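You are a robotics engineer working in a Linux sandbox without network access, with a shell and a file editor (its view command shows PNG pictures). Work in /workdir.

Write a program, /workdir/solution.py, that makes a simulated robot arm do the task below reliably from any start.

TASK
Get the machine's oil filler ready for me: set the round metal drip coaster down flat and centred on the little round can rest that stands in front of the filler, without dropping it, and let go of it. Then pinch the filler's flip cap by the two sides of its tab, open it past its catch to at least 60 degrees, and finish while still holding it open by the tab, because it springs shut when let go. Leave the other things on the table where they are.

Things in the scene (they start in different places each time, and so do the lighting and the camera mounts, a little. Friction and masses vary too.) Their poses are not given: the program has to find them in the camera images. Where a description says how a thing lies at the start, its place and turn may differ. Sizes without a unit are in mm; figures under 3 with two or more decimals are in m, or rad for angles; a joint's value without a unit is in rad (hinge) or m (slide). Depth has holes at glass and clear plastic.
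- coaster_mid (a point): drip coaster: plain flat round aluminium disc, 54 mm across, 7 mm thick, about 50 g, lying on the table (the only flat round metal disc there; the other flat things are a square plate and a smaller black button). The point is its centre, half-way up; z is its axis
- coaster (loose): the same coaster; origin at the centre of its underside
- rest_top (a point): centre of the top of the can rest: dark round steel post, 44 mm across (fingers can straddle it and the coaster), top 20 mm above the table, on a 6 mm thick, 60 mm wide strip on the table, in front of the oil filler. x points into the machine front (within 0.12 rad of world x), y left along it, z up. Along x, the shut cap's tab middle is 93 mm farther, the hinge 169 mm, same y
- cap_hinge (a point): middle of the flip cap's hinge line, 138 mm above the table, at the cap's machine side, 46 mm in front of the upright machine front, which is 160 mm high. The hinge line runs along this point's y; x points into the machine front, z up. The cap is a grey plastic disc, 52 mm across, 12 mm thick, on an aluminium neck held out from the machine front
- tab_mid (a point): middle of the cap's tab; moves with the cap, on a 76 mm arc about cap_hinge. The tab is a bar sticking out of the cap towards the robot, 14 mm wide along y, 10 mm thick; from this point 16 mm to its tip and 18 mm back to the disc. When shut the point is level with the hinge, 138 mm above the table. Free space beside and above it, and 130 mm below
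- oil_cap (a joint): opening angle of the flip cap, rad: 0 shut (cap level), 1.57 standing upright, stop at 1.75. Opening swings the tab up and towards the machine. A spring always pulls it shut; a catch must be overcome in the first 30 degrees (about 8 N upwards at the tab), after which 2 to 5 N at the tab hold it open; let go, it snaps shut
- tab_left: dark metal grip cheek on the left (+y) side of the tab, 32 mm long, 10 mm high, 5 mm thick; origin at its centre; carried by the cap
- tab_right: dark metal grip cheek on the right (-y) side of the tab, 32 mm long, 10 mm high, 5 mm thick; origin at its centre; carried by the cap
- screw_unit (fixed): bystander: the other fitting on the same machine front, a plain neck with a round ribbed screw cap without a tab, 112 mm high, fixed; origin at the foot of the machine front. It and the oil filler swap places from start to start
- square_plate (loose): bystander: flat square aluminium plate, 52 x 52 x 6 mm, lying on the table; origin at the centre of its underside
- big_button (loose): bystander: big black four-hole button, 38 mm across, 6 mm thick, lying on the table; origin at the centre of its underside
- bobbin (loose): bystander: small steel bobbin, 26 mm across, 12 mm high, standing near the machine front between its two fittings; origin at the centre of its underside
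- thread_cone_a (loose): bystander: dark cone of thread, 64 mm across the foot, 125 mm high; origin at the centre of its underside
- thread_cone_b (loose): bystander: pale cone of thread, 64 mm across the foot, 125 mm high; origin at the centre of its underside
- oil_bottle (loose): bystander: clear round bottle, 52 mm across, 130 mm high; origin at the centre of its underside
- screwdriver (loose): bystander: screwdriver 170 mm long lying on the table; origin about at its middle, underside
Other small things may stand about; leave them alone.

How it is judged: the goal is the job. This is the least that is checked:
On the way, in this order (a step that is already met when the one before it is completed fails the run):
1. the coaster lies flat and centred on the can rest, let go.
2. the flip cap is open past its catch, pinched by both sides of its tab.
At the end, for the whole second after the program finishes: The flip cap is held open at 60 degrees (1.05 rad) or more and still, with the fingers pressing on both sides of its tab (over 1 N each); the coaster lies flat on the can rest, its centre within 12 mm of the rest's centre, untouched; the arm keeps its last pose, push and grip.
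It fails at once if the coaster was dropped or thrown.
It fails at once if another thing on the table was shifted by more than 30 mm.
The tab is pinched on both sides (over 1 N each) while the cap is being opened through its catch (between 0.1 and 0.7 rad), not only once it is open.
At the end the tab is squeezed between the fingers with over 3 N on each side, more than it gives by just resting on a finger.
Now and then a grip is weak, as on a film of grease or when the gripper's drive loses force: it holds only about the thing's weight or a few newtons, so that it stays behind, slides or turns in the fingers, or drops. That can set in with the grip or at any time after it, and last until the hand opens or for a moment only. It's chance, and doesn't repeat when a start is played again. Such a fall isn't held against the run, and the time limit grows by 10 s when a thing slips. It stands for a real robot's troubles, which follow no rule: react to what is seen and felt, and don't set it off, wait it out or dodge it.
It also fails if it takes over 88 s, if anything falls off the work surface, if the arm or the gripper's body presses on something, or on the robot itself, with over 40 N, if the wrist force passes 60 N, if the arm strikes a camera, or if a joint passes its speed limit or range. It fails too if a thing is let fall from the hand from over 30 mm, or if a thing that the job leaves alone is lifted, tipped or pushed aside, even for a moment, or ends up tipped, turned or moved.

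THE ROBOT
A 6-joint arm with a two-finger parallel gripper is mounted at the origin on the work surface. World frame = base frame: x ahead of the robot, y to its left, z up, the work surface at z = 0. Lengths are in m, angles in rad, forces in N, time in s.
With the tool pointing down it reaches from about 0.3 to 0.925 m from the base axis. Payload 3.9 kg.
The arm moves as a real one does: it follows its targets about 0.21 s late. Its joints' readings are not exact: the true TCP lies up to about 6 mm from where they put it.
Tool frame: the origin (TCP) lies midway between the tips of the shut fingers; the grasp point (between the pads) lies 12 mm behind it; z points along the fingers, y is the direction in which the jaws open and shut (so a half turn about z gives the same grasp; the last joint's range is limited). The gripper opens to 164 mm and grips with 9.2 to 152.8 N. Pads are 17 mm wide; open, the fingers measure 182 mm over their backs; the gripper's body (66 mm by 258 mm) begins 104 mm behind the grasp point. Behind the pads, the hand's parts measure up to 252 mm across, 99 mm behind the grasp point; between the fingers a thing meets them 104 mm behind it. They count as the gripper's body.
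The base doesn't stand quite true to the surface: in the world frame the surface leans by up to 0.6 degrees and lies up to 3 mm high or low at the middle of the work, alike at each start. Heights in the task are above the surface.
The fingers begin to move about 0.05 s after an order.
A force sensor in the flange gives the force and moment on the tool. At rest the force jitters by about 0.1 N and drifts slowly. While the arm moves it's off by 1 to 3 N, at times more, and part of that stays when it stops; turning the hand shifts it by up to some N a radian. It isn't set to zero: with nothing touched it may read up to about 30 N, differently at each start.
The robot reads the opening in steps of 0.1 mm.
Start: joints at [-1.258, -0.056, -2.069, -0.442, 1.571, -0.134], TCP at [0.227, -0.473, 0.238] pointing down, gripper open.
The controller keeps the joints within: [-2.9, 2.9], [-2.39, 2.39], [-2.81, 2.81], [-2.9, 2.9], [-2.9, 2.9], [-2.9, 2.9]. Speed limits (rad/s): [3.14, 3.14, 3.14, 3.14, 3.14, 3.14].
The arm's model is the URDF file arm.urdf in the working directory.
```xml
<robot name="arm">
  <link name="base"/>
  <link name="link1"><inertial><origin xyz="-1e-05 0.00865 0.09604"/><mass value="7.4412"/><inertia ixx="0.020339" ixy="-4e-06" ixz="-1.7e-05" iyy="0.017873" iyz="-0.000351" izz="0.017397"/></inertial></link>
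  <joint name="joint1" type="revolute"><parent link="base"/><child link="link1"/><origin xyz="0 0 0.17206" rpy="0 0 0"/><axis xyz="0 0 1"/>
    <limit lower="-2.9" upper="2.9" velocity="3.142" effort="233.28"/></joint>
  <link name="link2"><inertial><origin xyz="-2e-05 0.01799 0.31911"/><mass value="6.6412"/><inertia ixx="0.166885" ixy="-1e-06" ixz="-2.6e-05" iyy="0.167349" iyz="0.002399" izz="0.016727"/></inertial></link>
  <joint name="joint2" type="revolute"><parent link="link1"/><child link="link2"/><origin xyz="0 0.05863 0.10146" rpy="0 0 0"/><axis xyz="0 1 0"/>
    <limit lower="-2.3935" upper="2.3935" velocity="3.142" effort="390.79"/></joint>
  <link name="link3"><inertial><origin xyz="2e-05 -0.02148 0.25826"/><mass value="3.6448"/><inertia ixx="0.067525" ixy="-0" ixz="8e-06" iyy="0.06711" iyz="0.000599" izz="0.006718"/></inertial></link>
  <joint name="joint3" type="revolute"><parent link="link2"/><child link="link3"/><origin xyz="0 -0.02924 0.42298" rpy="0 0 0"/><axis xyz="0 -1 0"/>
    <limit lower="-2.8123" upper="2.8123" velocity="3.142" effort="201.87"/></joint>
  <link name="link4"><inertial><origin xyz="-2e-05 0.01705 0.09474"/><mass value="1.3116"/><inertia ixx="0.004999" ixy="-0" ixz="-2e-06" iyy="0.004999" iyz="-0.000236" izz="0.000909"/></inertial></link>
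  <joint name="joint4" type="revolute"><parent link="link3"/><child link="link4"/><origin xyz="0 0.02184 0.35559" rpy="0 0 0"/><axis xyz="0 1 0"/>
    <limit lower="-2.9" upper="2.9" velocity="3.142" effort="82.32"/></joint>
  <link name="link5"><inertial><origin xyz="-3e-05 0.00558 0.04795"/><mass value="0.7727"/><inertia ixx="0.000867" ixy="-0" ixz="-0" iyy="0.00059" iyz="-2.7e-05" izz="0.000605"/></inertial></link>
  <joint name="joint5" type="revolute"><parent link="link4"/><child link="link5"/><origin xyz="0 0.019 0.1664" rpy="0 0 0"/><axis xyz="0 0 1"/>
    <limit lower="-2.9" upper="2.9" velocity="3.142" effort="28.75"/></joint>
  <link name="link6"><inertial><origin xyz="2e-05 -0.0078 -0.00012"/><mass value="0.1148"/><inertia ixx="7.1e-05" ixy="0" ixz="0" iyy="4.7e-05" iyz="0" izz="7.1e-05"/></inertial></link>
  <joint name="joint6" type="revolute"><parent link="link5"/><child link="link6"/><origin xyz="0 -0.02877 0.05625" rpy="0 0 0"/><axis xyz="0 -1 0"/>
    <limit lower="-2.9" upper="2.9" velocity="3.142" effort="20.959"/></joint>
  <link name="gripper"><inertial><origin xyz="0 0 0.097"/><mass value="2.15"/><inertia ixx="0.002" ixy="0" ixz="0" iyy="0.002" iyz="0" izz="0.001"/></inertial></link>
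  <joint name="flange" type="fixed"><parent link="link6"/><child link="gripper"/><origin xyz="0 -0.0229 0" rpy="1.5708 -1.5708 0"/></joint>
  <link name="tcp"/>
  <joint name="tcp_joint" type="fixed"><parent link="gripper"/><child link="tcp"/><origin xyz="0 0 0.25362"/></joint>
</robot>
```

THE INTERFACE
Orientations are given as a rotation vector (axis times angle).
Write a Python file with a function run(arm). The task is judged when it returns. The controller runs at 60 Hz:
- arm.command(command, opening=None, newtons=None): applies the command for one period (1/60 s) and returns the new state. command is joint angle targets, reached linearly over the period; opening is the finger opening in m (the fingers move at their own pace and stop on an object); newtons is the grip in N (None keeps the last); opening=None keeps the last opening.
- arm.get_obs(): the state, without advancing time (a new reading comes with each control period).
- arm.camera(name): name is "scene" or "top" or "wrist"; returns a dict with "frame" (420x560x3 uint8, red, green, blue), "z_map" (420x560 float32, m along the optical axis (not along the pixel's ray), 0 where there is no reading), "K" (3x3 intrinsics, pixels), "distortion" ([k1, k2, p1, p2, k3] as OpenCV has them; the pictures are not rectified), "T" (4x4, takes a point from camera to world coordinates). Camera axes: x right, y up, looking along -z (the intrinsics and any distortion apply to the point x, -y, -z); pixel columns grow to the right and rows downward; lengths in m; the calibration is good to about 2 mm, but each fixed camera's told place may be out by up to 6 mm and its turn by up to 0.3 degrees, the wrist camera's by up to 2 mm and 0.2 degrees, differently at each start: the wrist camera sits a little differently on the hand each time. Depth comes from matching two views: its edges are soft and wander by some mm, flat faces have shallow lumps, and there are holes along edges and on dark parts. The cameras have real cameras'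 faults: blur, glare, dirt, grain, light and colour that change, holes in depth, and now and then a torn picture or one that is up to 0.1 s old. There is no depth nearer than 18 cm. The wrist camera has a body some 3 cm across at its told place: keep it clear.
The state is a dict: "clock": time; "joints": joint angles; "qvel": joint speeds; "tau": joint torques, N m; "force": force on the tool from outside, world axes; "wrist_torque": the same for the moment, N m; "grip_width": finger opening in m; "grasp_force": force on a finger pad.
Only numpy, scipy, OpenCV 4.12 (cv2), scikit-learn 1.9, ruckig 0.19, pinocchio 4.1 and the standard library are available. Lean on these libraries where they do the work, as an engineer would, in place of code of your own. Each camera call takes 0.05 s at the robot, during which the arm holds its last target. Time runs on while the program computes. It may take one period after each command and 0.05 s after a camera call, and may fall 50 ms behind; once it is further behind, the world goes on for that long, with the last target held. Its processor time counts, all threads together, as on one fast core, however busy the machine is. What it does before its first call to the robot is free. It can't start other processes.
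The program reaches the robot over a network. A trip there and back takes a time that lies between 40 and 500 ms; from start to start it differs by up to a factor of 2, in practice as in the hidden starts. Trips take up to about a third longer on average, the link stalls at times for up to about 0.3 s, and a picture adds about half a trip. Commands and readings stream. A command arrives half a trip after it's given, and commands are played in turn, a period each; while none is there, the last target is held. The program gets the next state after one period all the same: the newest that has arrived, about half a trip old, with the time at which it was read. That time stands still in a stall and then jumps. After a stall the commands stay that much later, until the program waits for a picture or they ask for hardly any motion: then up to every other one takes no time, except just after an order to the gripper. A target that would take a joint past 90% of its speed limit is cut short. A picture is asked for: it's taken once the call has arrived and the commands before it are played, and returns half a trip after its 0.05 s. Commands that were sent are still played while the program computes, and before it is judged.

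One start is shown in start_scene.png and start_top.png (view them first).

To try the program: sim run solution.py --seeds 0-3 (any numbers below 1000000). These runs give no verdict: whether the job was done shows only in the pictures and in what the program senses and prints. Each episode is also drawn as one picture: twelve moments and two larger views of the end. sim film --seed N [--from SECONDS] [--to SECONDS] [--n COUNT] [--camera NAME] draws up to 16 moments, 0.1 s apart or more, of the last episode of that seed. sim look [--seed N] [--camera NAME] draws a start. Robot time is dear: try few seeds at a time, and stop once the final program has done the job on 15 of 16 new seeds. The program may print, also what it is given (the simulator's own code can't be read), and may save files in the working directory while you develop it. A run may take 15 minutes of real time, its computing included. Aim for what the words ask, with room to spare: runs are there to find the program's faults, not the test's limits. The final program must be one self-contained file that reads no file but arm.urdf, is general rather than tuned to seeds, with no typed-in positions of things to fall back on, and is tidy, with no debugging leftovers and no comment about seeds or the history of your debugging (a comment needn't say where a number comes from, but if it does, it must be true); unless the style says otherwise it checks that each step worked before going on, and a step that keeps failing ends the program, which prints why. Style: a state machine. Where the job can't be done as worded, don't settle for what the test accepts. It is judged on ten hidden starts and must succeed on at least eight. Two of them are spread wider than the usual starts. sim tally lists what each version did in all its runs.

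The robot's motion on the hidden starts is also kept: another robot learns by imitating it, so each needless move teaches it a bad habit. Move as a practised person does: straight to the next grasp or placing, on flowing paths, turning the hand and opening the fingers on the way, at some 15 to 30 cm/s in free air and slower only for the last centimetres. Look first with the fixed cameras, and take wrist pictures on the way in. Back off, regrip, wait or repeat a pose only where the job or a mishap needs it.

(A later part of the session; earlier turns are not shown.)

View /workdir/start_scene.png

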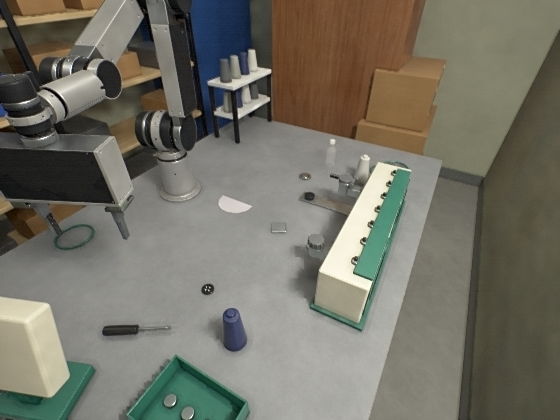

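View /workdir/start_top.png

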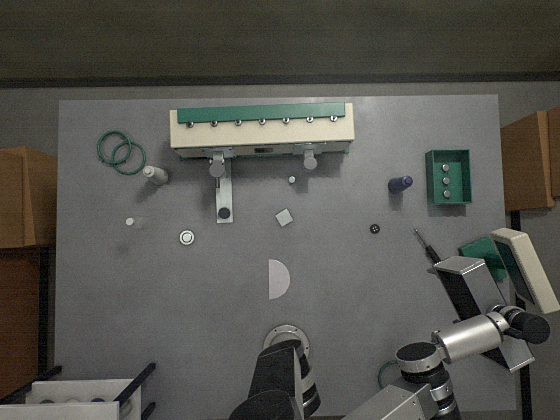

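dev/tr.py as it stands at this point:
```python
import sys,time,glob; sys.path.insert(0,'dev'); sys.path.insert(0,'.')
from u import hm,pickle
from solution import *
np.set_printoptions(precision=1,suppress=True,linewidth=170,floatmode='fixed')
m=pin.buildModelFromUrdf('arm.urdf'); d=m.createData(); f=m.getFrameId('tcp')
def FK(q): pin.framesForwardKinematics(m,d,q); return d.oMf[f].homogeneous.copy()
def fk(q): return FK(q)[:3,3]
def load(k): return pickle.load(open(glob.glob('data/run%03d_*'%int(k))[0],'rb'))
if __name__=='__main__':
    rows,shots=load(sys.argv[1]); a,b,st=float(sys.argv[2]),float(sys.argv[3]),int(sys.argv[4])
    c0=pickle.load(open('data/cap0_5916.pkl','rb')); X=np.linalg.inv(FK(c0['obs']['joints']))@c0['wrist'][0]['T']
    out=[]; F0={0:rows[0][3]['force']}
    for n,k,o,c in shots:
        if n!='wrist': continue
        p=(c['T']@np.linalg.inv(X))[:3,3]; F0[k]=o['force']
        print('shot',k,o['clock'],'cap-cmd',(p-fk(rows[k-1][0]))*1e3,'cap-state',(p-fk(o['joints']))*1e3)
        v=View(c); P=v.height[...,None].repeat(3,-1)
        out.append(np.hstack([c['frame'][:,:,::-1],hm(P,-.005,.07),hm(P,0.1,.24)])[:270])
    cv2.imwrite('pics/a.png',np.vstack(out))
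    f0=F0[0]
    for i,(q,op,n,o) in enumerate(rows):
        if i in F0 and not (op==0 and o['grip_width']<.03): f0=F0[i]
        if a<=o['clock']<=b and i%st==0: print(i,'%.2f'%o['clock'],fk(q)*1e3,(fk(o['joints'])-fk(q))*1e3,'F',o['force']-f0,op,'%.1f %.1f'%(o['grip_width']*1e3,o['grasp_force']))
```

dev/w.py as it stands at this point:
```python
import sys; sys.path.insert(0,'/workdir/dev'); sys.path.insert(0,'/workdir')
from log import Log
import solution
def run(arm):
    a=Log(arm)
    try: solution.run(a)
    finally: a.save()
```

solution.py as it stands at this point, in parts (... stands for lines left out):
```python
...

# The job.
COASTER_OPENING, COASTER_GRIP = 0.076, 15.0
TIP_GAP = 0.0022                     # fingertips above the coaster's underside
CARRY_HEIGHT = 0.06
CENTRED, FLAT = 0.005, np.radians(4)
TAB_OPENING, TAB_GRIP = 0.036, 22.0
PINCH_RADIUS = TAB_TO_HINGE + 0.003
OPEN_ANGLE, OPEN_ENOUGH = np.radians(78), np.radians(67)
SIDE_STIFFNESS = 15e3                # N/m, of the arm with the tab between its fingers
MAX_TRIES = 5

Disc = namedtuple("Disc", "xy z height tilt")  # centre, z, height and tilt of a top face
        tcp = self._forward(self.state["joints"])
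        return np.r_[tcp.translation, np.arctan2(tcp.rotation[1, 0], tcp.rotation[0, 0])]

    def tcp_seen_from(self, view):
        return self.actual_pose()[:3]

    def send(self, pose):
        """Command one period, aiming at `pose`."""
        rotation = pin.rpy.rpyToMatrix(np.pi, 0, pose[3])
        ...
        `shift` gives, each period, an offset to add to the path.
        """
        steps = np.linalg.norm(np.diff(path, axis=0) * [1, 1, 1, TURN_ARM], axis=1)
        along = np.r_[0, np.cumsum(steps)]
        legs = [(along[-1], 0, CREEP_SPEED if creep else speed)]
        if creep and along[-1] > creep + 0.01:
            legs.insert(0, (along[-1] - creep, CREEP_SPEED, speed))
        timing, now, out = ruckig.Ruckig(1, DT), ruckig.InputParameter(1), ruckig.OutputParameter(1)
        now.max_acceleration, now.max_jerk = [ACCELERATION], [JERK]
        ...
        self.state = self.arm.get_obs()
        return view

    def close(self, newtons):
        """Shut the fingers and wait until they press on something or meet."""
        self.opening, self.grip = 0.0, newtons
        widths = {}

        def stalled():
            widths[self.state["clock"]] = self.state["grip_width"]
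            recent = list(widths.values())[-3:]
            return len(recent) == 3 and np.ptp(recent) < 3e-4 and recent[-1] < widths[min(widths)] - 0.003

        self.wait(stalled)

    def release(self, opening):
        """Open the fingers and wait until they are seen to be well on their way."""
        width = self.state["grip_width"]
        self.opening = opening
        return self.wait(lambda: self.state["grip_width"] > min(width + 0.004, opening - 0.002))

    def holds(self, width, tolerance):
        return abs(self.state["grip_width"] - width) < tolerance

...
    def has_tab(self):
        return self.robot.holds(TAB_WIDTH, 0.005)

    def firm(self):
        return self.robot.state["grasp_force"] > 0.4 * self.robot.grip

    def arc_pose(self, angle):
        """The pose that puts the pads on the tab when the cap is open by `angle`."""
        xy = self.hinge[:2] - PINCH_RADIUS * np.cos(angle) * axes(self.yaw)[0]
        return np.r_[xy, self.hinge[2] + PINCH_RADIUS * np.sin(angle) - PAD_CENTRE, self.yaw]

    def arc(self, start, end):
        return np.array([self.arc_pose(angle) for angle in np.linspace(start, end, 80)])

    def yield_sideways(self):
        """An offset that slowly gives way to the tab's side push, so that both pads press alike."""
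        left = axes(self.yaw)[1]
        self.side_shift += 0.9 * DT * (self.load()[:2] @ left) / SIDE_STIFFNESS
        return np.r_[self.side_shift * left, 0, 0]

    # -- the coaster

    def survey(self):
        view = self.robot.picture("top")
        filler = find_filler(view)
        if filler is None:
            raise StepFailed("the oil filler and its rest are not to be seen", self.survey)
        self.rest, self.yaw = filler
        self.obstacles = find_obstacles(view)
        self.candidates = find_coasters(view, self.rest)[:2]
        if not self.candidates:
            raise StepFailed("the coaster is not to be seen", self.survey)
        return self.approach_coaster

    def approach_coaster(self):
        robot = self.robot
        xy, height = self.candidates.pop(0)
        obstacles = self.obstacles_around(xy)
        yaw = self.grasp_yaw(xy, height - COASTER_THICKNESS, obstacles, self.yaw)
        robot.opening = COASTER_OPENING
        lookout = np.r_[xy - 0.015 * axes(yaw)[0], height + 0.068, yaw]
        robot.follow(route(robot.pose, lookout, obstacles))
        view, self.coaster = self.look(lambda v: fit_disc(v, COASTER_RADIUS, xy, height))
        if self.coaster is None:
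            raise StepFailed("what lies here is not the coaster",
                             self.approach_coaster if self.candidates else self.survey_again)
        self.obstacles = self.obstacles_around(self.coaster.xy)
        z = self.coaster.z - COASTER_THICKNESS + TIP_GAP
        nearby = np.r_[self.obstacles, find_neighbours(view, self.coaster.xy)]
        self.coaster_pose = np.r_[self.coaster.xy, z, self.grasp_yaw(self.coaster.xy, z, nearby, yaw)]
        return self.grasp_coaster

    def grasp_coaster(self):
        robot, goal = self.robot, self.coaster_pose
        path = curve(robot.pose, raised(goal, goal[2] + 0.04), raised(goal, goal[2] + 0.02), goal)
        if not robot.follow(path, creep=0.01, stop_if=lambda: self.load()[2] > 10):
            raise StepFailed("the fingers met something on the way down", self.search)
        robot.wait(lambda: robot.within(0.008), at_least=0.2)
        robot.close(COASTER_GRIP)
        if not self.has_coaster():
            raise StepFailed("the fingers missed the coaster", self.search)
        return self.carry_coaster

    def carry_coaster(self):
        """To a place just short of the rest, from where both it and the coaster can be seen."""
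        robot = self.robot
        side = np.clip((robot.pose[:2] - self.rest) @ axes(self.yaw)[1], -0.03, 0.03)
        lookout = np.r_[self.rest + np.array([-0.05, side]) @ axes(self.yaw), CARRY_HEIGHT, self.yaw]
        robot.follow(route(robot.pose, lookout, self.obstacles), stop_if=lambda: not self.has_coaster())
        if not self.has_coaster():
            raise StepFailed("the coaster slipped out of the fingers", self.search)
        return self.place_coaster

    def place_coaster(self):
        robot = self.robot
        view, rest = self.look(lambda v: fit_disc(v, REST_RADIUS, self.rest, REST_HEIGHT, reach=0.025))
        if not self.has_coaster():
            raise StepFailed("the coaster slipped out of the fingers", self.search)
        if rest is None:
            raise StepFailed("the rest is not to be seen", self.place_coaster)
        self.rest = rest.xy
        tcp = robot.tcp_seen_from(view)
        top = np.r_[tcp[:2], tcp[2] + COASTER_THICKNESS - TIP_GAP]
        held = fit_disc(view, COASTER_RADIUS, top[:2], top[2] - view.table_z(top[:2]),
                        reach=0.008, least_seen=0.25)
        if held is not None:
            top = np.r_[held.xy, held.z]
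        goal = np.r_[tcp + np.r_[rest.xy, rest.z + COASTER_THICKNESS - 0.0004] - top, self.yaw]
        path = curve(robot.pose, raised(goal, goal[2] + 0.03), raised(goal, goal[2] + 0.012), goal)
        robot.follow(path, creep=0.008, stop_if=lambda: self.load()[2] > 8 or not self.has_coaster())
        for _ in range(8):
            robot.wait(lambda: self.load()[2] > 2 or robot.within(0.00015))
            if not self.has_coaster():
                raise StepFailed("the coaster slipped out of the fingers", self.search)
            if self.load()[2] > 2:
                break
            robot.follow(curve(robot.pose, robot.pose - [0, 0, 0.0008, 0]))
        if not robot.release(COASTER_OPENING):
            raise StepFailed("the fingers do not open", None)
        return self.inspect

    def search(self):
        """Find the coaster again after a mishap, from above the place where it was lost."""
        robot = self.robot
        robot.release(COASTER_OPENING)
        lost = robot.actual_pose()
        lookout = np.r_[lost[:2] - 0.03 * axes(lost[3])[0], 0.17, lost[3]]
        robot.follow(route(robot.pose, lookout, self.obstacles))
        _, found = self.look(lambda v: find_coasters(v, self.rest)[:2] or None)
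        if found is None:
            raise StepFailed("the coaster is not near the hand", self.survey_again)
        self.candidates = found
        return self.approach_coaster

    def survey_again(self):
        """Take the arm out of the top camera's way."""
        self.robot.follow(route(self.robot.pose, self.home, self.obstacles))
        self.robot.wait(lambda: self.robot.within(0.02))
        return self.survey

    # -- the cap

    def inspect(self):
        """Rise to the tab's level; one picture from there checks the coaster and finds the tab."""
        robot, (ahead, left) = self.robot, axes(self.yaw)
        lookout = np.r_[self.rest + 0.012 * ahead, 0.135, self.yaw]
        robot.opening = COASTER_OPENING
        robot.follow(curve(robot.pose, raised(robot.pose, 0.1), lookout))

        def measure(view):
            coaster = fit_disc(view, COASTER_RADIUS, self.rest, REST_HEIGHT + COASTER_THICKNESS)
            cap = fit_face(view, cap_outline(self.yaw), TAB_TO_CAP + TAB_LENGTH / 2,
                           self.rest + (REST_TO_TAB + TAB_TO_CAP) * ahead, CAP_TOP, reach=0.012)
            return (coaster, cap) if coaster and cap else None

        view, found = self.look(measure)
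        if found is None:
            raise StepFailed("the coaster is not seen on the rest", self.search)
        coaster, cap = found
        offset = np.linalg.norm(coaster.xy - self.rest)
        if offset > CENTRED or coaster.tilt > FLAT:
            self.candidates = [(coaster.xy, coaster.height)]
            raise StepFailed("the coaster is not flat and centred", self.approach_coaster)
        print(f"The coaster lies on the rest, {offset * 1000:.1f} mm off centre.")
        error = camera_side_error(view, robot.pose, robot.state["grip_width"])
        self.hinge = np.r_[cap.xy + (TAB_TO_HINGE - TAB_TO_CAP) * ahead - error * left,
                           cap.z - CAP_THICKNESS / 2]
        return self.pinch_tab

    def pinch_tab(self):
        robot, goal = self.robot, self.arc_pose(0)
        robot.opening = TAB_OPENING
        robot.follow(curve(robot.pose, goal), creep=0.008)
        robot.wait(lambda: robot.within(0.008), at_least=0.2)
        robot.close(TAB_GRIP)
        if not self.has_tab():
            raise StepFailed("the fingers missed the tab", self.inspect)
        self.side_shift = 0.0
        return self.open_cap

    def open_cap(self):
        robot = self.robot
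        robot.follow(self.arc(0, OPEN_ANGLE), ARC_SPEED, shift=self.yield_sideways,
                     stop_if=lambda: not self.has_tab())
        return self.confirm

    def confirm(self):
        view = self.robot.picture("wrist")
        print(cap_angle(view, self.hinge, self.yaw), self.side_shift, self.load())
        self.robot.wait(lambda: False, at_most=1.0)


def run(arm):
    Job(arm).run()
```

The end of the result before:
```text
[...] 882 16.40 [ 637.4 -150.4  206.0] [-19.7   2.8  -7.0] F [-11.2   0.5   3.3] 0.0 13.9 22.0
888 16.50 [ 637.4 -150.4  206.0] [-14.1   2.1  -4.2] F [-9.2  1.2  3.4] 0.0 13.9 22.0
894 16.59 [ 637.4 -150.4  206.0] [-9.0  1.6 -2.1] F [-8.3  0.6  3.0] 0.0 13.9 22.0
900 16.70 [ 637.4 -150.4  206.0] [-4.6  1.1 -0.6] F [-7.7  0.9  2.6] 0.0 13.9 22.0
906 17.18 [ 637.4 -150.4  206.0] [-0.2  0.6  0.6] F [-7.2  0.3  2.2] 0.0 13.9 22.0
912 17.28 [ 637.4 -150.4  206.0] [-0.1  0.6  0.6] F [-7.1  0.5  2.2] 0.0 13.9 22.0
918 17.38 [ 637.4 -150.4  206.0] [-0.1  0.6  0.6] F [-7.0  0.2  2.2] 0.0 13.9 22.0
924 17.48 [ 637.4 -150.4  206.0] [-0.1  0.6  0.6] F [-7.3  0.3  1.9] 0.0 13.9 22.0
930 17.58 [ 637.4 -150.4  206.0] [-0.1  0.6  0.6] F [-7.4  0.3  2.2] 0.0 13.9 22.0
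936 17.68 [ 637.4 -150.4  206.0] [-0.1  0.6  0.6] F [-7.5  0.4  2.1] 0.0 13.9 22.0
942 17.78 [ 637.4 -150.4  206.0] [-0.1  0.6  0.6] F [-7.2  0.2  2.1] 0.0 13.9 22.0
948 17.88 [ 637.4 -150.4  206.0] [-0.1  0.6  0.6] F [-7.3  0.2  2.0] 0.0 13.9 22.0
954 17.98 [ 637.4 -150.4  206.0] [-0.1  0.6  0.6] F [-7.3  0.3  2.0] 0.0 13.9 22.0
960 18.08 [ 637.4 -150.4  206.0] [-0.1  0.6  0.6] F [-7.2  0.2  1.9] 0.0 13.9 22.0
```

View /workdir/pics/film_10_0.png

View /workdir/pics/a.png

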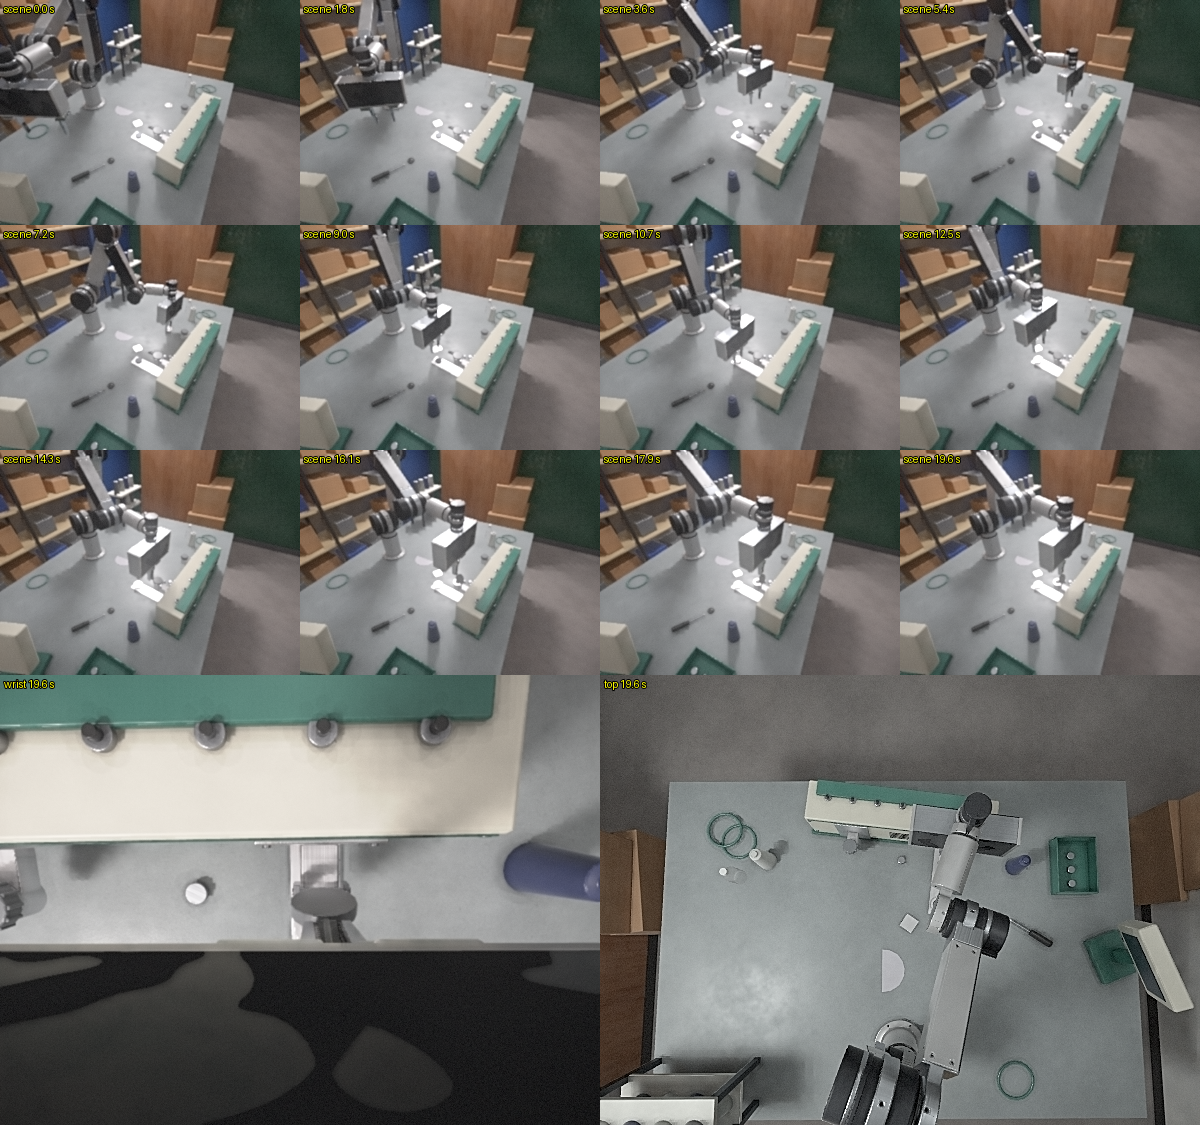

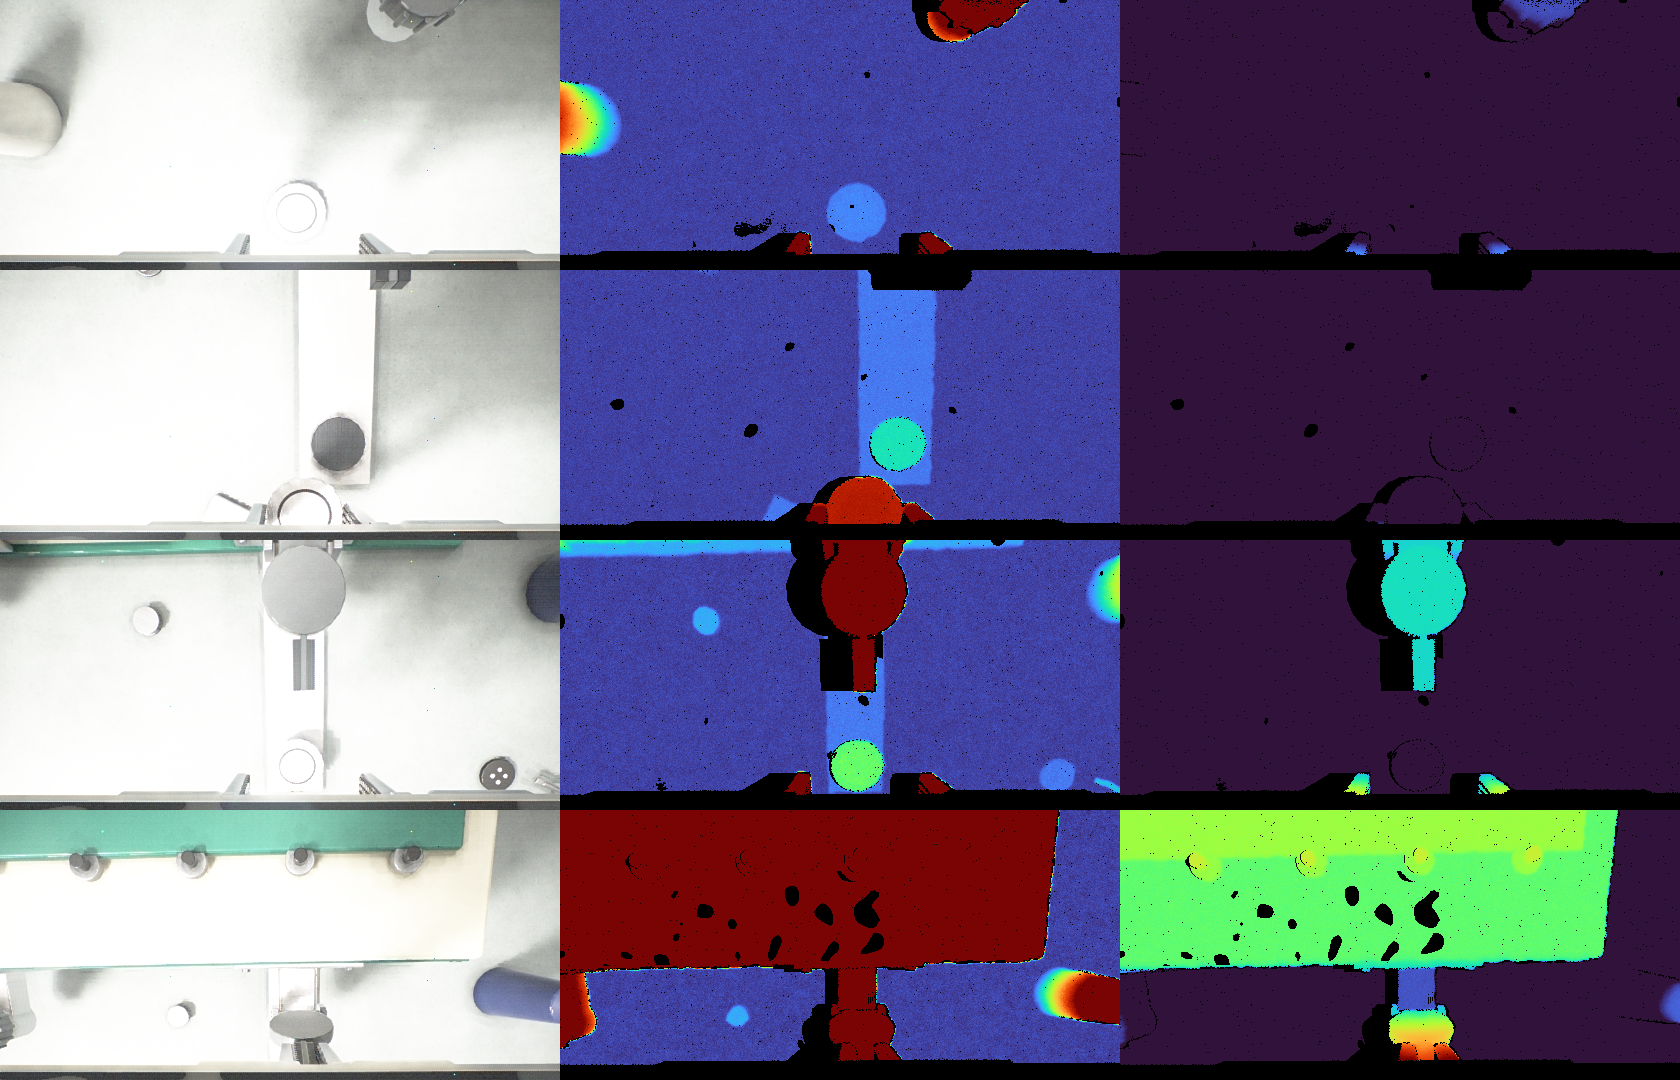

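```bash
cd /workdir; python - <<'E'
s=open('solution.py').read()
i=s.index('    def tcp_seen_from'); j=s.index('    def send(self, pose):'); s=s[:i]+s[j:]
s=s.replace("TIP_GAP = 0.0022 ","TIP_GAP = 0.0018 ")
s=s.replace('''OPEN_ANGLE, OPEN_ENOUGH = np.radians(78), np.radians(67)
SIDE_STIFFNESS = 15e3                # N/m, of the arm with the tab between its fingers
''','''OPEN_ANGLE, OPEN_ENOUGH, NEARLY_SHUT = np.radians([78, 69, 17])
GIVE = 1e-4                          # m/s per N by which the hand yields to the tab
''')
s=s.replace("TAB_OPENING, TAB_GRIP = 0.036, 22.0","TAB_OPENING, TAB_GRIP = 0.036, 20.0")
i=s.index('    def close(self, newtons):'); j=s.index('    def release(')
s=s[:i]+'''    def close(self, newtons):
        """Shut the fingers, once the arm has about arrived, and wait until they have stopped."""
        self.wait(lambda: self.within(0.008), at_least=0.2)
        self.opening, self.grip = 0.0, newtons
        widths = {}

        def stopped():
            widths[self.state["clock"]] = self.state["grip_width"]
            first, *later = widths.values()
            return len(later) >= 3 and np.ptp(later[-3:]) < 3e-4 and later[-1] < first - 0.003

        self.wait(stopped)
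        self.wait(self.firm, at_most=0.2)

'''+s[j:]
i=s.index('    def holds(self')
s=s[:i]+'''    def firm(self):
        return self.state["grasp_force"] > 0.4 * self.grip

    def holds(self, width):
        return abs(self.state["grip_width"] - width) < 0.005


# ---------------------------------------------------------------------------- the job

class Job:
    """The state machine: each state is a method that returns the next state."""

    def __init__(self, arm):
        self.robot = Robot(arm)
        self.home = self.robot.pose
        self.rest = self.yaw = self.hinge = self.obstacles = None
        self.candidates = []         # where the coaster may lie, as (xy, height)
        self.grasp_pose = None
        self.last_held = None        # where the hand last had the coaster, or reached for it
        self.free_force = None       # what the force sensor reads with nothing touched
        self.yielded = np.zeros(2)   # how far the hand has given way: leftwards, outwards

    def run(self):
        state, failures = self.survey, Counter()
        while state:
            try:
                state = state()
            except StepFailed as failure:
                failures[state.__name__] += 1
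                if not failure.resume or failures[state.__name__] >= MAX_TRIES:
                    print(f"Giving up in {state.__name__}: {failure}.")
                    return
                print(f"In {state.__name__}: {failure}; going on with {failure.resume.__name__}.")
                state = failure.resume

    def look(self, measure):
        """A wrist view and what `measure` finds in it, with a second try if that is None."""
        for _ in range(2):
            view = self.robot.picture("wrist")
            found = measure(view)
            if found is not None:
                break
        return view, found

    def tare(self):
        self.free_force = np.array(self.robot.state["force"])

    def load(self):
        """The force on the hand from what it touches."""
        return self.robot.state["force"] - self.free_force

    # -- the coaster

    def obstacles_around(self, xy):
        """The obstacles, less the low points that belong to a coaster lying at `xy`."""
        far = np.linalg.norm(self.obstacles[:, :2] - xy, axis=1) > COASTER_RADIUS + 0.012
        return self.obstacles[far | (self.obstacles[:, 2] > 0.04)]

    def plan_grasp(self, xy, z, obstacles, preferred_yaw):
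        """The grasp pose nearest the preferred yaw that leaves the hand room, or None."""
        yaws = self.yaw + np.radians(np.arange(-90, 91, 7.5))
        poses = np.c_[np.tile([*xy, z - COASTER_THICKNESS + TIP_GAP], (len(yaws), 1)), yaws]
        room = clearance(poses, obstacles)
        best = np.argmax(np.minimum(room, CLEARANCE) - 0.006 * abs(yaws - preferred_yaw))
        return poses[best] if room[best] > -0.005 else None

    def coaster_lost(self):
        held = self.robot.holds(2 * COASTER_RADIUS)
        if held:
            self.last_held = self.robot.actual_pose()
        return not held

    def check_coaster(self):
        if self.coaster_lost():
            raise StepFailed("the coaster is not between the fingers", self.search)

    def survey(self):
        view = self.robot.picture("top")
        filler = find_filler(view)
        if filler is None:
            raise StepFailed("the oil filler and its rest are not to be seen", self.survey)
        self.rest, self.yaw = filler
        self.obstacles = find_obstacles(view)
        self.candidates = find_coasters(view, self.rest)[:2]
        if not self.candidates:
            raise StepFailed("the coaster is not to be seen", self.survey)
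        return self.approach_coaster

    def approach_coaster(self):
        """To a place just above the coaster, to measure it and plan the grasp."""
        robot = self.robot
        xy, height = self.candidates.pop(0)
        otherwise = self.approach_coaster if self.candidates else self.clear_the_view
        obstacles = self.obstacles_around(xy)
        grasp = self.plan_grasp(xy, height, obstacles, self.yaw)
        if grasp is None:
            raise StepFailed("there is no room for the hand at the coaster", otherwise)
        robot.opening = COASTER_OPENING
        lookout = grasp + np.r_[-0.015 * axes(grasp[3])[0], 0.073, 0]
        robot.follow(route(robot.pose, lookout, obstacles))
        view, coaster = self.look(lambda v: fit_disc(v, COASTER_RADIUS, xy, height))
        if coaster is None:
            raise StepFailed("what lies here is not the coaster", otherwise)
        self.obstacles = self.obstacles_around(coaster.xy)
        nearby = np.r_[self.obstacles, find_neighbours(view, coaster.xy)]
        self.grasp_pose = self.last_held = self.plan_grasp(coaster.xy, coaster.z, nearby, grasp[3])
        if self.grasp_pose is None:
            raise StepFailed("there is no room for the fingers at the coaster", otherwise)
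        return self.straddle_coaster

    def straddle_coaster(self):
        robot, goal = self.robot, self.grasp_pose
        self.tare()
        path = curve(robot.pose, raised(goal, goal[2] + 0.04), raised(goal, goal[2] + 0.02), goal)
        if not robot.follow(path, creep=0.01, stop_if=lambda: self.load()[2] > 10):
            raise StepFailed("the fingers met something on the way down", self.search)
        return self.grip_coaster

    def grip_coaster(self):
        self.robot.close(COASTER_GRIP)
        self.check_coaster()
        if not self.robot.firm():
            self.robot.release(COASTER_OPENING)
            raise StepFailed("the grip is weak", self.grip_coaster)
        return self.carry_coaster

    def carry_coaster(self):
        """To a place just short of the rest, from where both it and the coaster can be seen."""
        robot = self.robot
        side = np.clip((robot.pose[:2] - self.rest) @ axes(self.yaw)[1], -0.03, 0.03)
        lookout = np.r_[self.rest + np.array([-0.05, side]) @ axes(self.yaw), CARRY_HEIGHT, self.yaw]
        robot.follow(route(robot.pose, lookout, self.obstacles), stop_if=self.coaster_lost)
        self.check_coaster()
        return self.lower_coaster

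    def lower_coaster(self):
        """Bring the coaster, as it is seen to sit in the hand, down onto the rest."""
        robot = self.robot
        view, rest = self.look(lambda v: fit_disc(v, REST_RADIUS, self.rest, REST_HEIGHT, reach=0.025))
        self.check_coaster()
        if rest is None:
            raise StepFailed("the rest is not to be seen", self.lower_coaster)
        self.rest = rest.xy
        self.tare()
        tcp = robot.actual_pose()[:3]
        top = tcp + [0, 0, COASTER_THICKNESS - TIP_GAP]
        held = fit_disc(view, COASTER_RADIUS, top[:2], top[2] - view.table_z(top[:2]),
                        reach=0.008, least_seen=0.25)
        if held is not None:
            top = np.r_[held.xy, held.z]
        goal = np.r_[tcp + np.r_[rest.xy, rest.z + COASTER_THICKNESS] - top, self.yaw]
        path = curve(robot.pose, raised(goal, goal[2] + 0.03), raised(goal, goal[2] + 0.012), goal)
        robot.follow(path, creep=0.008, stop_if=lambda: self.load()[2] > 10 or self.coaster_lost())
        self.check_coaster()
        return self.set_down

    def set_down(self):
        """Let go once the rest is felt to carry the coaster, inching down until it does."""
        robot = self.robot
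        robot.wait(lambda: robot.within(0.003) or self.load()[2] > 10)
        for _ in range(8):
            robot.wait(lambda: self.load()[2] > 2 or robot.actual_pose()[2] < robot.pose[2] + 4e-4)
            self.check_coaster()
            if self.load()[2] > 2 or not robot.firm():
                robot.release(COASTER_OPENING)
                return self.inspect
            robot.follow(curve(robot.pose, robot.pose - [0, 0, 0.001, 0]))
        raise StepFailed("the rest is not felt under the coaster", self.carry_coaster)

    def search(self):
        """Find the coaster again after a mishap, from above the place where it was lost."""
        robot, lost = self.robot, self.last_held
        robot.release(COASTER_OPENING)
        lookout = np.r_[lost[:2] - 0.04 * axes(lost[3])[0], 0.17, lost[3]]
        robot.follow(route(robot.pose, lookout, self.obstacles))

        def measure(view):
            discs = (fit_disc(view, COASTER_RADIUS, *c) for c in find_coasters(view, self.rest)[:4])
            return next(filter(None, discs), None)

        _, coaster = self.look(measure)
        if coaster is None:
            raise StepFailed("the coaster is not near the hand", self.clear_the_view)
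        self.candidates = [(coaster.xy, coaster.height)]
        return self.inspect if self.is_placed(coaster) else self.approach_coaster

    def clear_the_view(self):
        """Take the arm out of the top camera's way."""
        self.robot.follow(route(self.robot.pose, self.home, self.obstacles))
        self.robot.wait(lambda: self.robot.within(0.02))
        return self.survey

    def is_placed(self, coaster):
        return np.linalg.norm(coaster.xy - self.rest) < CENTRED and coaster.tilt < FLAT

    def inspect(self):
        """Rise to the tab's level; one picture from there checks the coaster and finds the cap."""
        robot, (ahead, left) = self.robot, axes(self.yaw)
        lookout = np.r_[self.rest + 0.012 * ahead, 0.135, self.yaw]
        robot.opening = COASTER_OPENING
        robot.follow(curve(robot.pose, raised(robot.pose, 0.1), lookout))
        view, coaster = self.look(
            lambda v: fit_disc(v, COASTER_RADIUS, self.rest, REST_HEIGHT + COASTER_THICKNESS))
        if coaster is None:
            raise StepFailed("the coaster is not seen on the rest", self.search)
        if not self.is_placed(coaster):
            self.candidates = [(coaster.xy, coaster.height)]
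            raise StepFailed("the coaster is not flat and centred", self.approach_coaster)
        cap = fit_face(view, cap_outline(self.yaw), TAB_TO_CAP + TAB_LENGTH / 2,
                       self.rest + (REST_TO_TAB + TAB_TO_CAP) * ahead, CAP_TOP, reach=0.012)
        if cap is None:
            raise StepFailed("the cap is not to be seen", self.inspect)
        print(f"The coaster lies on the rest, {np.linalg.norm(coaster.xy - self.rest) * 1e3:.1f} mm off centre.")
        error = camera_side_error(view, robot.actual_pose(), robot.state["grip_width"])
        self.hinge = np.r_[cap.xy + (TAB_TO_HINGE - TAB_TO_CAP) * ahead - error * left,
                           cap.z - CAP_THICKNESS / 2]
        self.tare()
        return self.pinch_tab

    # -- the cap

    def arc_pose(self, angle):
        """The pose that puts the pads on the tab when the cap is open by `angle`."""
        xy = self.hinge[:2] - PINCH_RADIUS * np.cos(angle) * axes(self.yaw)[0]
        return np.r_[xy, self.hinge[2] + PINCH_RADIUS * np.sin(angle) - PAD_CENTRE, self.yaw]

    def arc_angle(self):
        """How far along the arc the hand has been sent."""
        from_hinge = self.robot.pose[:3] + [0, 0, PAD_CENTRE] - self.hinge
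        return np.arctan2(from_hinge[2], -from_hinge[:2] @ axes(self.yaw)[0])

    def give_way(self):
        """An offset from the arc that slowly yields to the tab's push across the arc."""
        (ahead, left), angle = axes(self.yaw), self.arc_angle()
        across = np.array([[*left, 0], [*(-np.cos(angle) * ahead), np.sin(angle)]])
        self.yielded = np.clip(self.yielded + GIVE * DT * across @ self.load(), -0.005, 0.005)
        return np.r_[self.yielded @ across, 0]

    def swing(self, start, end, stop_if):
        path = np.array([self.arc_pose(angle) for angle in np.linspace(start, end, 80)])
        return self.robot.follow(path, ARC_SPEED, shift=self.give_way, stop_if=stop_if)

    def pinch_fault(self):
        """What is wrong with the hold on the tab, or None."""
        if not self.robot.holds(TAB_WIDTH):
            return "the tab is not between the fingers"
        if not self.robot.firm():
            return "the grip is weak"
        if np.linalg.norm(self.load()) > 42:
            return "the cap resists too hard"
        return None

    def pinch_tab(self):
        robot, goal = self.robot, self.arc_pose(0)
        robot.opening = TAB_OPENING
        robot.follow(curve(robot.pose, raised(goal, robot.pose[2]), goal), creep=0.008)
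        robot.close(TAB_GRIP)
        if not robot.holds(TAB_WIDTH):
            raise StepFailed("the fingers missed the tab", self.inspect)
        self.yielded = np.zeros(2)
        for _ in range(round(2 / DT)):
            if abs(self.load()[:2] @ axes(self.yaw)[1]) < TAB_GRIP / 2:
                break
            robot.send(goal + self.give_way())
        if self.pinch_fault():
            raise StepFailed(self.pinch_fault(), self.let_go)
        return self.open_cap

    def open_cap(self):
        if not self.swing(0, OPEN_ANGLE, self.pinch_fault):
            raise StepFailed(self.pinch_fault() or "the hold faltered", self.let_go)
        return self.confirm

    def confirm(self):
        _, angle = self.look(lambda v: cap_angle(v, self.hinge, self.yaw))
        if self.pinch_fault():
            raise StepFailed(self.pinch_fault(), self.let_go)
        if angle is None:
            raise StepFailed("the cap is not to be seen", self.confirm)
        if angle < OPEN_ENOUGH:
            raise StepFailed("the tab has slid in the fingers", self.let_go)
        print(f"Done: holding the cap open at {np.degrees(angle):.0f} degrees.")
        return None

    def let_go(self):
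        """Ease the cap back if it is still in the fingers, and open them for a fresh pinch."""
        robot = self.robot
        if robot.holds(TAB_WIDTH) and self.arc_angle() > NEARLY_SHUT:
            self.swing(self.arc_angle(), NEARLY_SHUT, lambda: not robot.holds(TAB_WIDTH))
        robot.release(TAB_OPENING)
        return self.pinch_tab


def run(arm):
    Job(arm).run()
'''
s=s.replace('''        self.opening = opening
        return self.wait(lambda: self.state["grip_width"] > min(width + 0.004, opening - 0.002))
''','''        self.opening = opening
        if not self.wait(lambda: self.state["grip_width"] > min(width + 0.004, opening - 0.002)):
            raise StepFailed("the fingers do not open", None)
''')
s=s.replace('''        along = np.r_[0, np.cumsum(steps)]
''','''        along = np.r_[0, np.cumsum(steps)]
        if along[-1] < 1e-4:
            return True
''')
open('solution.py','w').write(s)
E
cat > dev/sum.py <<'E'
import sys; sys.path.insert(0,'dev')
from tr import *
for k in sys.argv[1:]:
    rows,shots=load(k)
    t=np.array([r[3]['clock'] for r in rows]); F=np.array([r[3]['force'] for r in rows]); w=np.array([r[3]['grip_width'] for r in rows]); g=np.array([r[3]['grasp_force'] for r in rows])
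    ws=[s for s in shots if s[0]=='wrist']
    hold=np.where((abs(w-.0535)<.002)&(g>5))[0]; tab=np.where((abs(w-.014)<.003)&(g>5))[0]
    a=hold[0]; b=hold[-1]; Fa=F[ws[0][1]+1]; Fb=F[[s[1] for s in ws if s[1]<b][-1]+1]
    Ft=F[[s[1] for s in ws if s[1]<tab[0]][-1]+1]; R=FK(rows[-1][0])[:3,:3]; L=(F[tab[0]:]-Ft)@R
    print(k,'T%.1f'%t[-1],'w%.1f'%(w[a+5]*1e3),'graspFz %.1f'%(F[a-15:a,2]-Fa[2]).max(),'placeFz %.1f'%(F[b-10:b,2]-Fb[2]).max(),'| side first %.1f max %.1f'%(L[3,1],abs(L[:,1]).max()),'|F| %.1f'%np.linalg.norm(L,axis=1).max(),'end',L[-1],'g min %.1f'%g[tab[3]:].min(),'w %.1f..%.1f'%(w[tab[3]:].min()*1e3,w[tab[3]:].max()*1e3),'pics',len(shots))
E
sim run dev/w.py --seeds 1-4; python dev/sum.py 2 3 4 5; ls data
```

```text
seed 1: ran (15.81 s, 0.25 s of it while the program computed)
  peaks (forces smoothed over 0.04 s; joint_speed as a share of its limit): {'wrist_N': 17.14, 'joint_speed': 0.29}
  printed:
    The coaster lies on the rest, 2.1 mm off centre.
    Done: holding the cap open at 76 degrees.
    saved data/run002_1627.pkl
seed 2: ran (16.32 s, 0.24 s of it while the program computed)
  peaks (forces smoothed over 0.04 s; joint_speed as a share of its limit): {'wrist_N': 23.32, 'joint_speed': 0.29}
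  printed:
    The coaster lies on the rest, 1.8 mm off centre.
    Done: holding the cap open at 76 degrees.
    saved data/run003_443.pkl
seed 3: ran (16.21 s, 0.24 s of it while the program computed)
  peaks (forces smoothed over 0.04 s; joint_speed as a share of its limit): {'wrist_N': 21.15, 'joint_speed': 0.27}
  printed:
    The coaster lies on the rest, 2.1 mm off centre.
    Done: holding the cap open at 77 degrees.
    saved data/run004_5327.pkl
seed 4: ran (19.69 s, 0.23 s of it while the program computed)
  peaks (forces smoothed over 0.04 s; joint_speed as a share of its limit): {'wrist_N': 19.24, 'joint_speed': 0.26}
  printed:
    The coaster lies on the rest, 1.4 mm off centre.
    Done: holding the cap open at 78 degrees.
    saved data/run005_13354.pkl
seed 1 drawn, picture: /workdir/pics/film_14_1.png
seed 2 drawn, picture: /workdir/pics/film_14_2.png
seed 3 drawn, picture: /workdir/pics/film_14_3.png
seed 4 drawn, picture: /workdir/pics/film_14_4.png
4 run
2 T14.1 w53.2 graspFz 0.8 placeFz 7.2 | side first 1.7 max 6.3 |F| 18.4 end [-5.8 -0.8  0.2] g min 20.0 w 13.9..13.9 pics 5
3 T14.7 w53.3 graspFz 0.3 placeFz 7.5 | side first 2.5 max 8.2 |F| 24.2 end [-5.6 -1.3 -1.4] g min 20.0 w 13.9..13.9 pics 5
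4 T14.5 w53.1 graspFz 0.7 placeFz 8.0 | side first 2.3 max 6.9 |F| 21.3 end [-5.2 -2.3  0.1] g min 20.0 w 13.9..13.9 pics 5
5 T17.9 w53.2 graspFz 0.5 placeFz 7.2 | side first 2.9 max 10.5 |F| 19.8 end [-5.0 -0.3  1.7] g min 20.0 w 13.9..13.9 pics 5
cap0_5916.pkl
cap1_1627.pkl
cap2_443.pkl
cap3_5327.pkl
cap4_13354.pkl
cap5_2501.pkl
cap6_5790.pkl
cap7_3156.pkl
run000_5916.pkl
run001_5916.pkl
run002_1627.pkl
run003_443.pkl
run004_5327.pkl
run005_13354.pkl
```

View /workdir/pics/film_14_4.png

```bash
cd /workdir; cat > dev/off.py <<'E'
import sys; sys.path.insert(0,'dev')
from tr import *
c0=pickle.load(open('data/cap0_5916.pkl','rb')); X=np.linalg.inv(FK(c0['obs']['joints']))@c0['wrist'][0]['T']
ims=[]
for k in sys.argv[1:]:
    rows,shots=load(k); top=View(shots[0][3]); rest,yaw=find_filler(top); A=axes(yaw)
    ws=[s for s in shots if s[0]=='wrist']
    v=View(ws[1][3]); r=fit_disc(v,REST_RADIUS,rest,.02,reach=.025); p=(v.T@np.linalg.inv(X))[:3,3]
    h=fit_disc(v,.027,p[:2],p[2]+.005-v.table_z(p[:2]),reach=.008,least_seen=.25)
    v2=View(ws[2][3]); p2=(v2.T@np.linalg.inv(X))[:3,3]; c=fit_disc(v2,.027,r.xy,.027); cap=fit_face(v2,cap_outline(yaw),.06,r.xy+.137*A[0],.144,reach=.012)
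    print(k,'top-wrist',A@(rest-r.xy)*1e3,'held-tcp',A@(h.xy-p[:2])*1e3,'%.1f'%((h.z-p[2])*1e3),'cap-state',A@(p-fk(ws[1][2]['joints']))[:2]*1e3,'placed-rest',A@(c.xy-r.xy)*1e3,'cap-rest',A@(cap.xy-r.xy)*1e3-[137,0],'side err %.1f %.1f'%tuple(1e3*camera_side_error(V,np.r_[P,yaw],o) for V,P,o in ((v2,p2,.076),(v,p,.0532))), 'h %.1f %.1f %.1f'%(r.height*1e3,c.height*1e3,cap.height*1e3))
    row=[]
    for V,D,R in ((v,r,.022),(v,h,.027),(v2,c,.027),(v2,cap,.026)):
        g=D.xy+square_grid(.05,.0005)
        for im in (V.plan(V.grey,g,D.height),np.nan_to_num((V.plan(V.height,g,D.height)-D.height)*8e3+180,nan=0).clip(-1,255)):
            im=cv2.cvtColor(np.where(im<0,60,im).clip(0,255).astype(np.uint8),cv2.COLOR_GRAY2BGR); cv2.circle(im,(100,100),int(R/.0005),(0,0,255),1); row.append(im)
    ims.append(np.hstack(row))
cv2.imwrite('pics/a.png',np.vstack(ims[:8]))
E
python dev/off.py 1 2 3 4 5
```

View /workdir/pics/a.png

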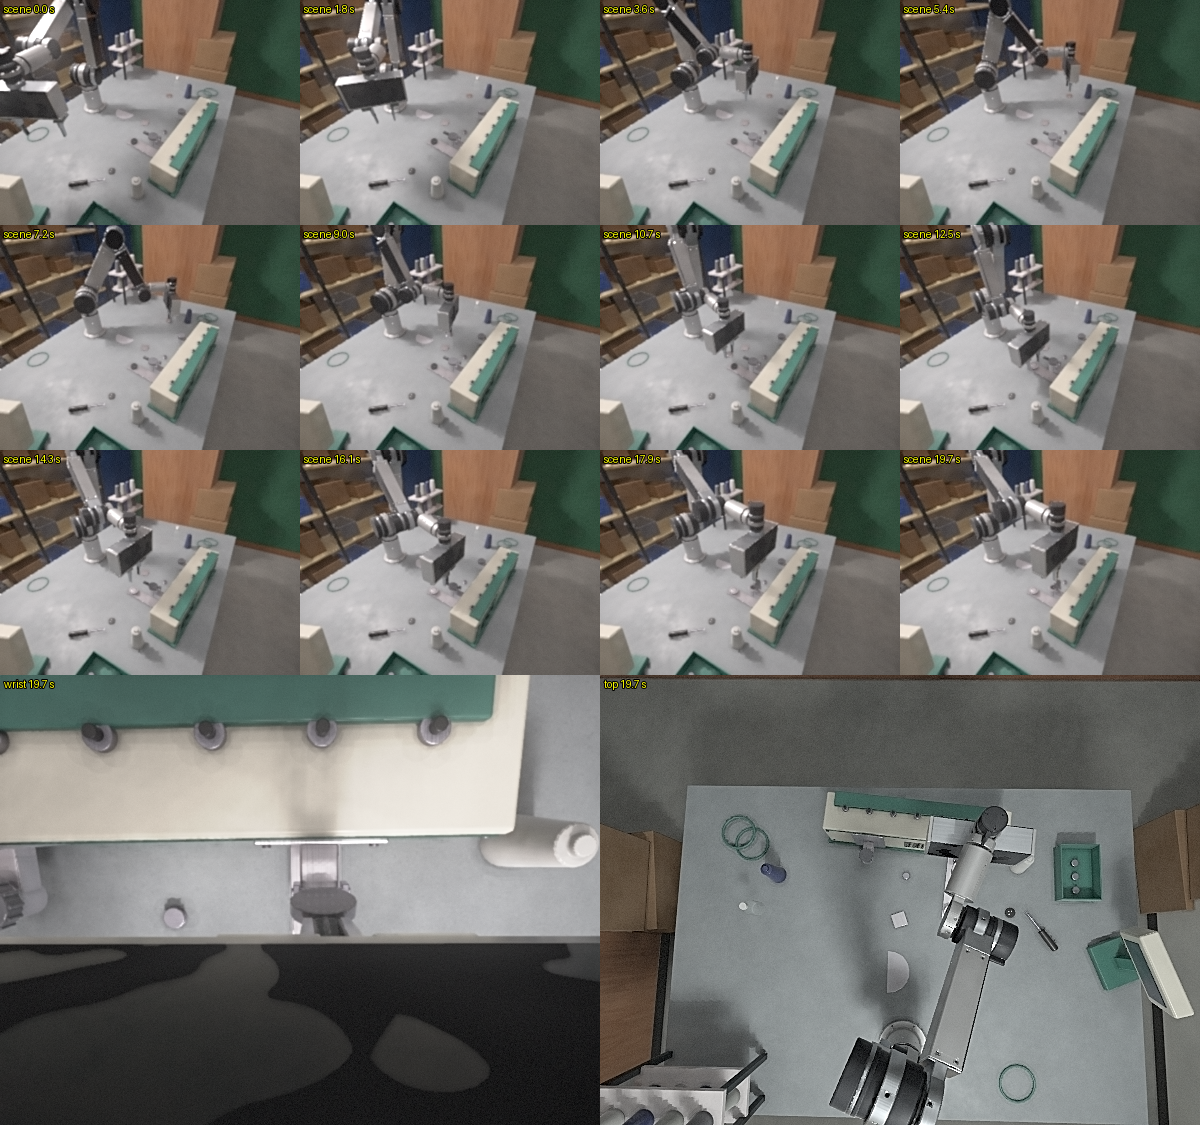

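```text
1 top-wrist [ 4.8 -1.9] held-tcp [2.4 0.8] 4.7 cap-state [0.1 0.9] placed-rest [-0.4 -0.6] cap-rest [-1.2  1.9] side err 0.0 -0.1 h 19.9 27.5 144.9
2 top-wrist [-3.5  4.9] held-tcp [2.3 2.8] 5.2 cap-state [ 0.3 -0.6] placed-rest [-2.0 -0.3] cap-rest [-0.8  1.6] side err 1.8 0.4 h 20.0 27.6 145.4
3 top-wrist [7.0 0.7] held-tcp [2.4 0.7] 5.4 cap-state [0.4 0.7] placed-rest [-1.4 -1.1] cap-rest [-1.2  2.4] side err -0.0 -0.1 h 20.1 27.6 145.5
4 top-wrist [-2.1 -7.0] held-tcp [3.0 1.5] 5.3 cap-state [0.5 0.7] placed-rest [-1.5 -1.5] cap-rest [-1.5  1.5] side err 0.4 -0.2 h 20.0 27.5 145.2
5 top-wrist [-7.4 -5.8] held-tcp [2.9 1.3] 4.8 cap-state [-0.1  0.9] placed-rest [-0.9 -1.1] cap-rest [-1.7  1.8] side err 0.7 -0.2 h 19.9 27.4 144.5
```

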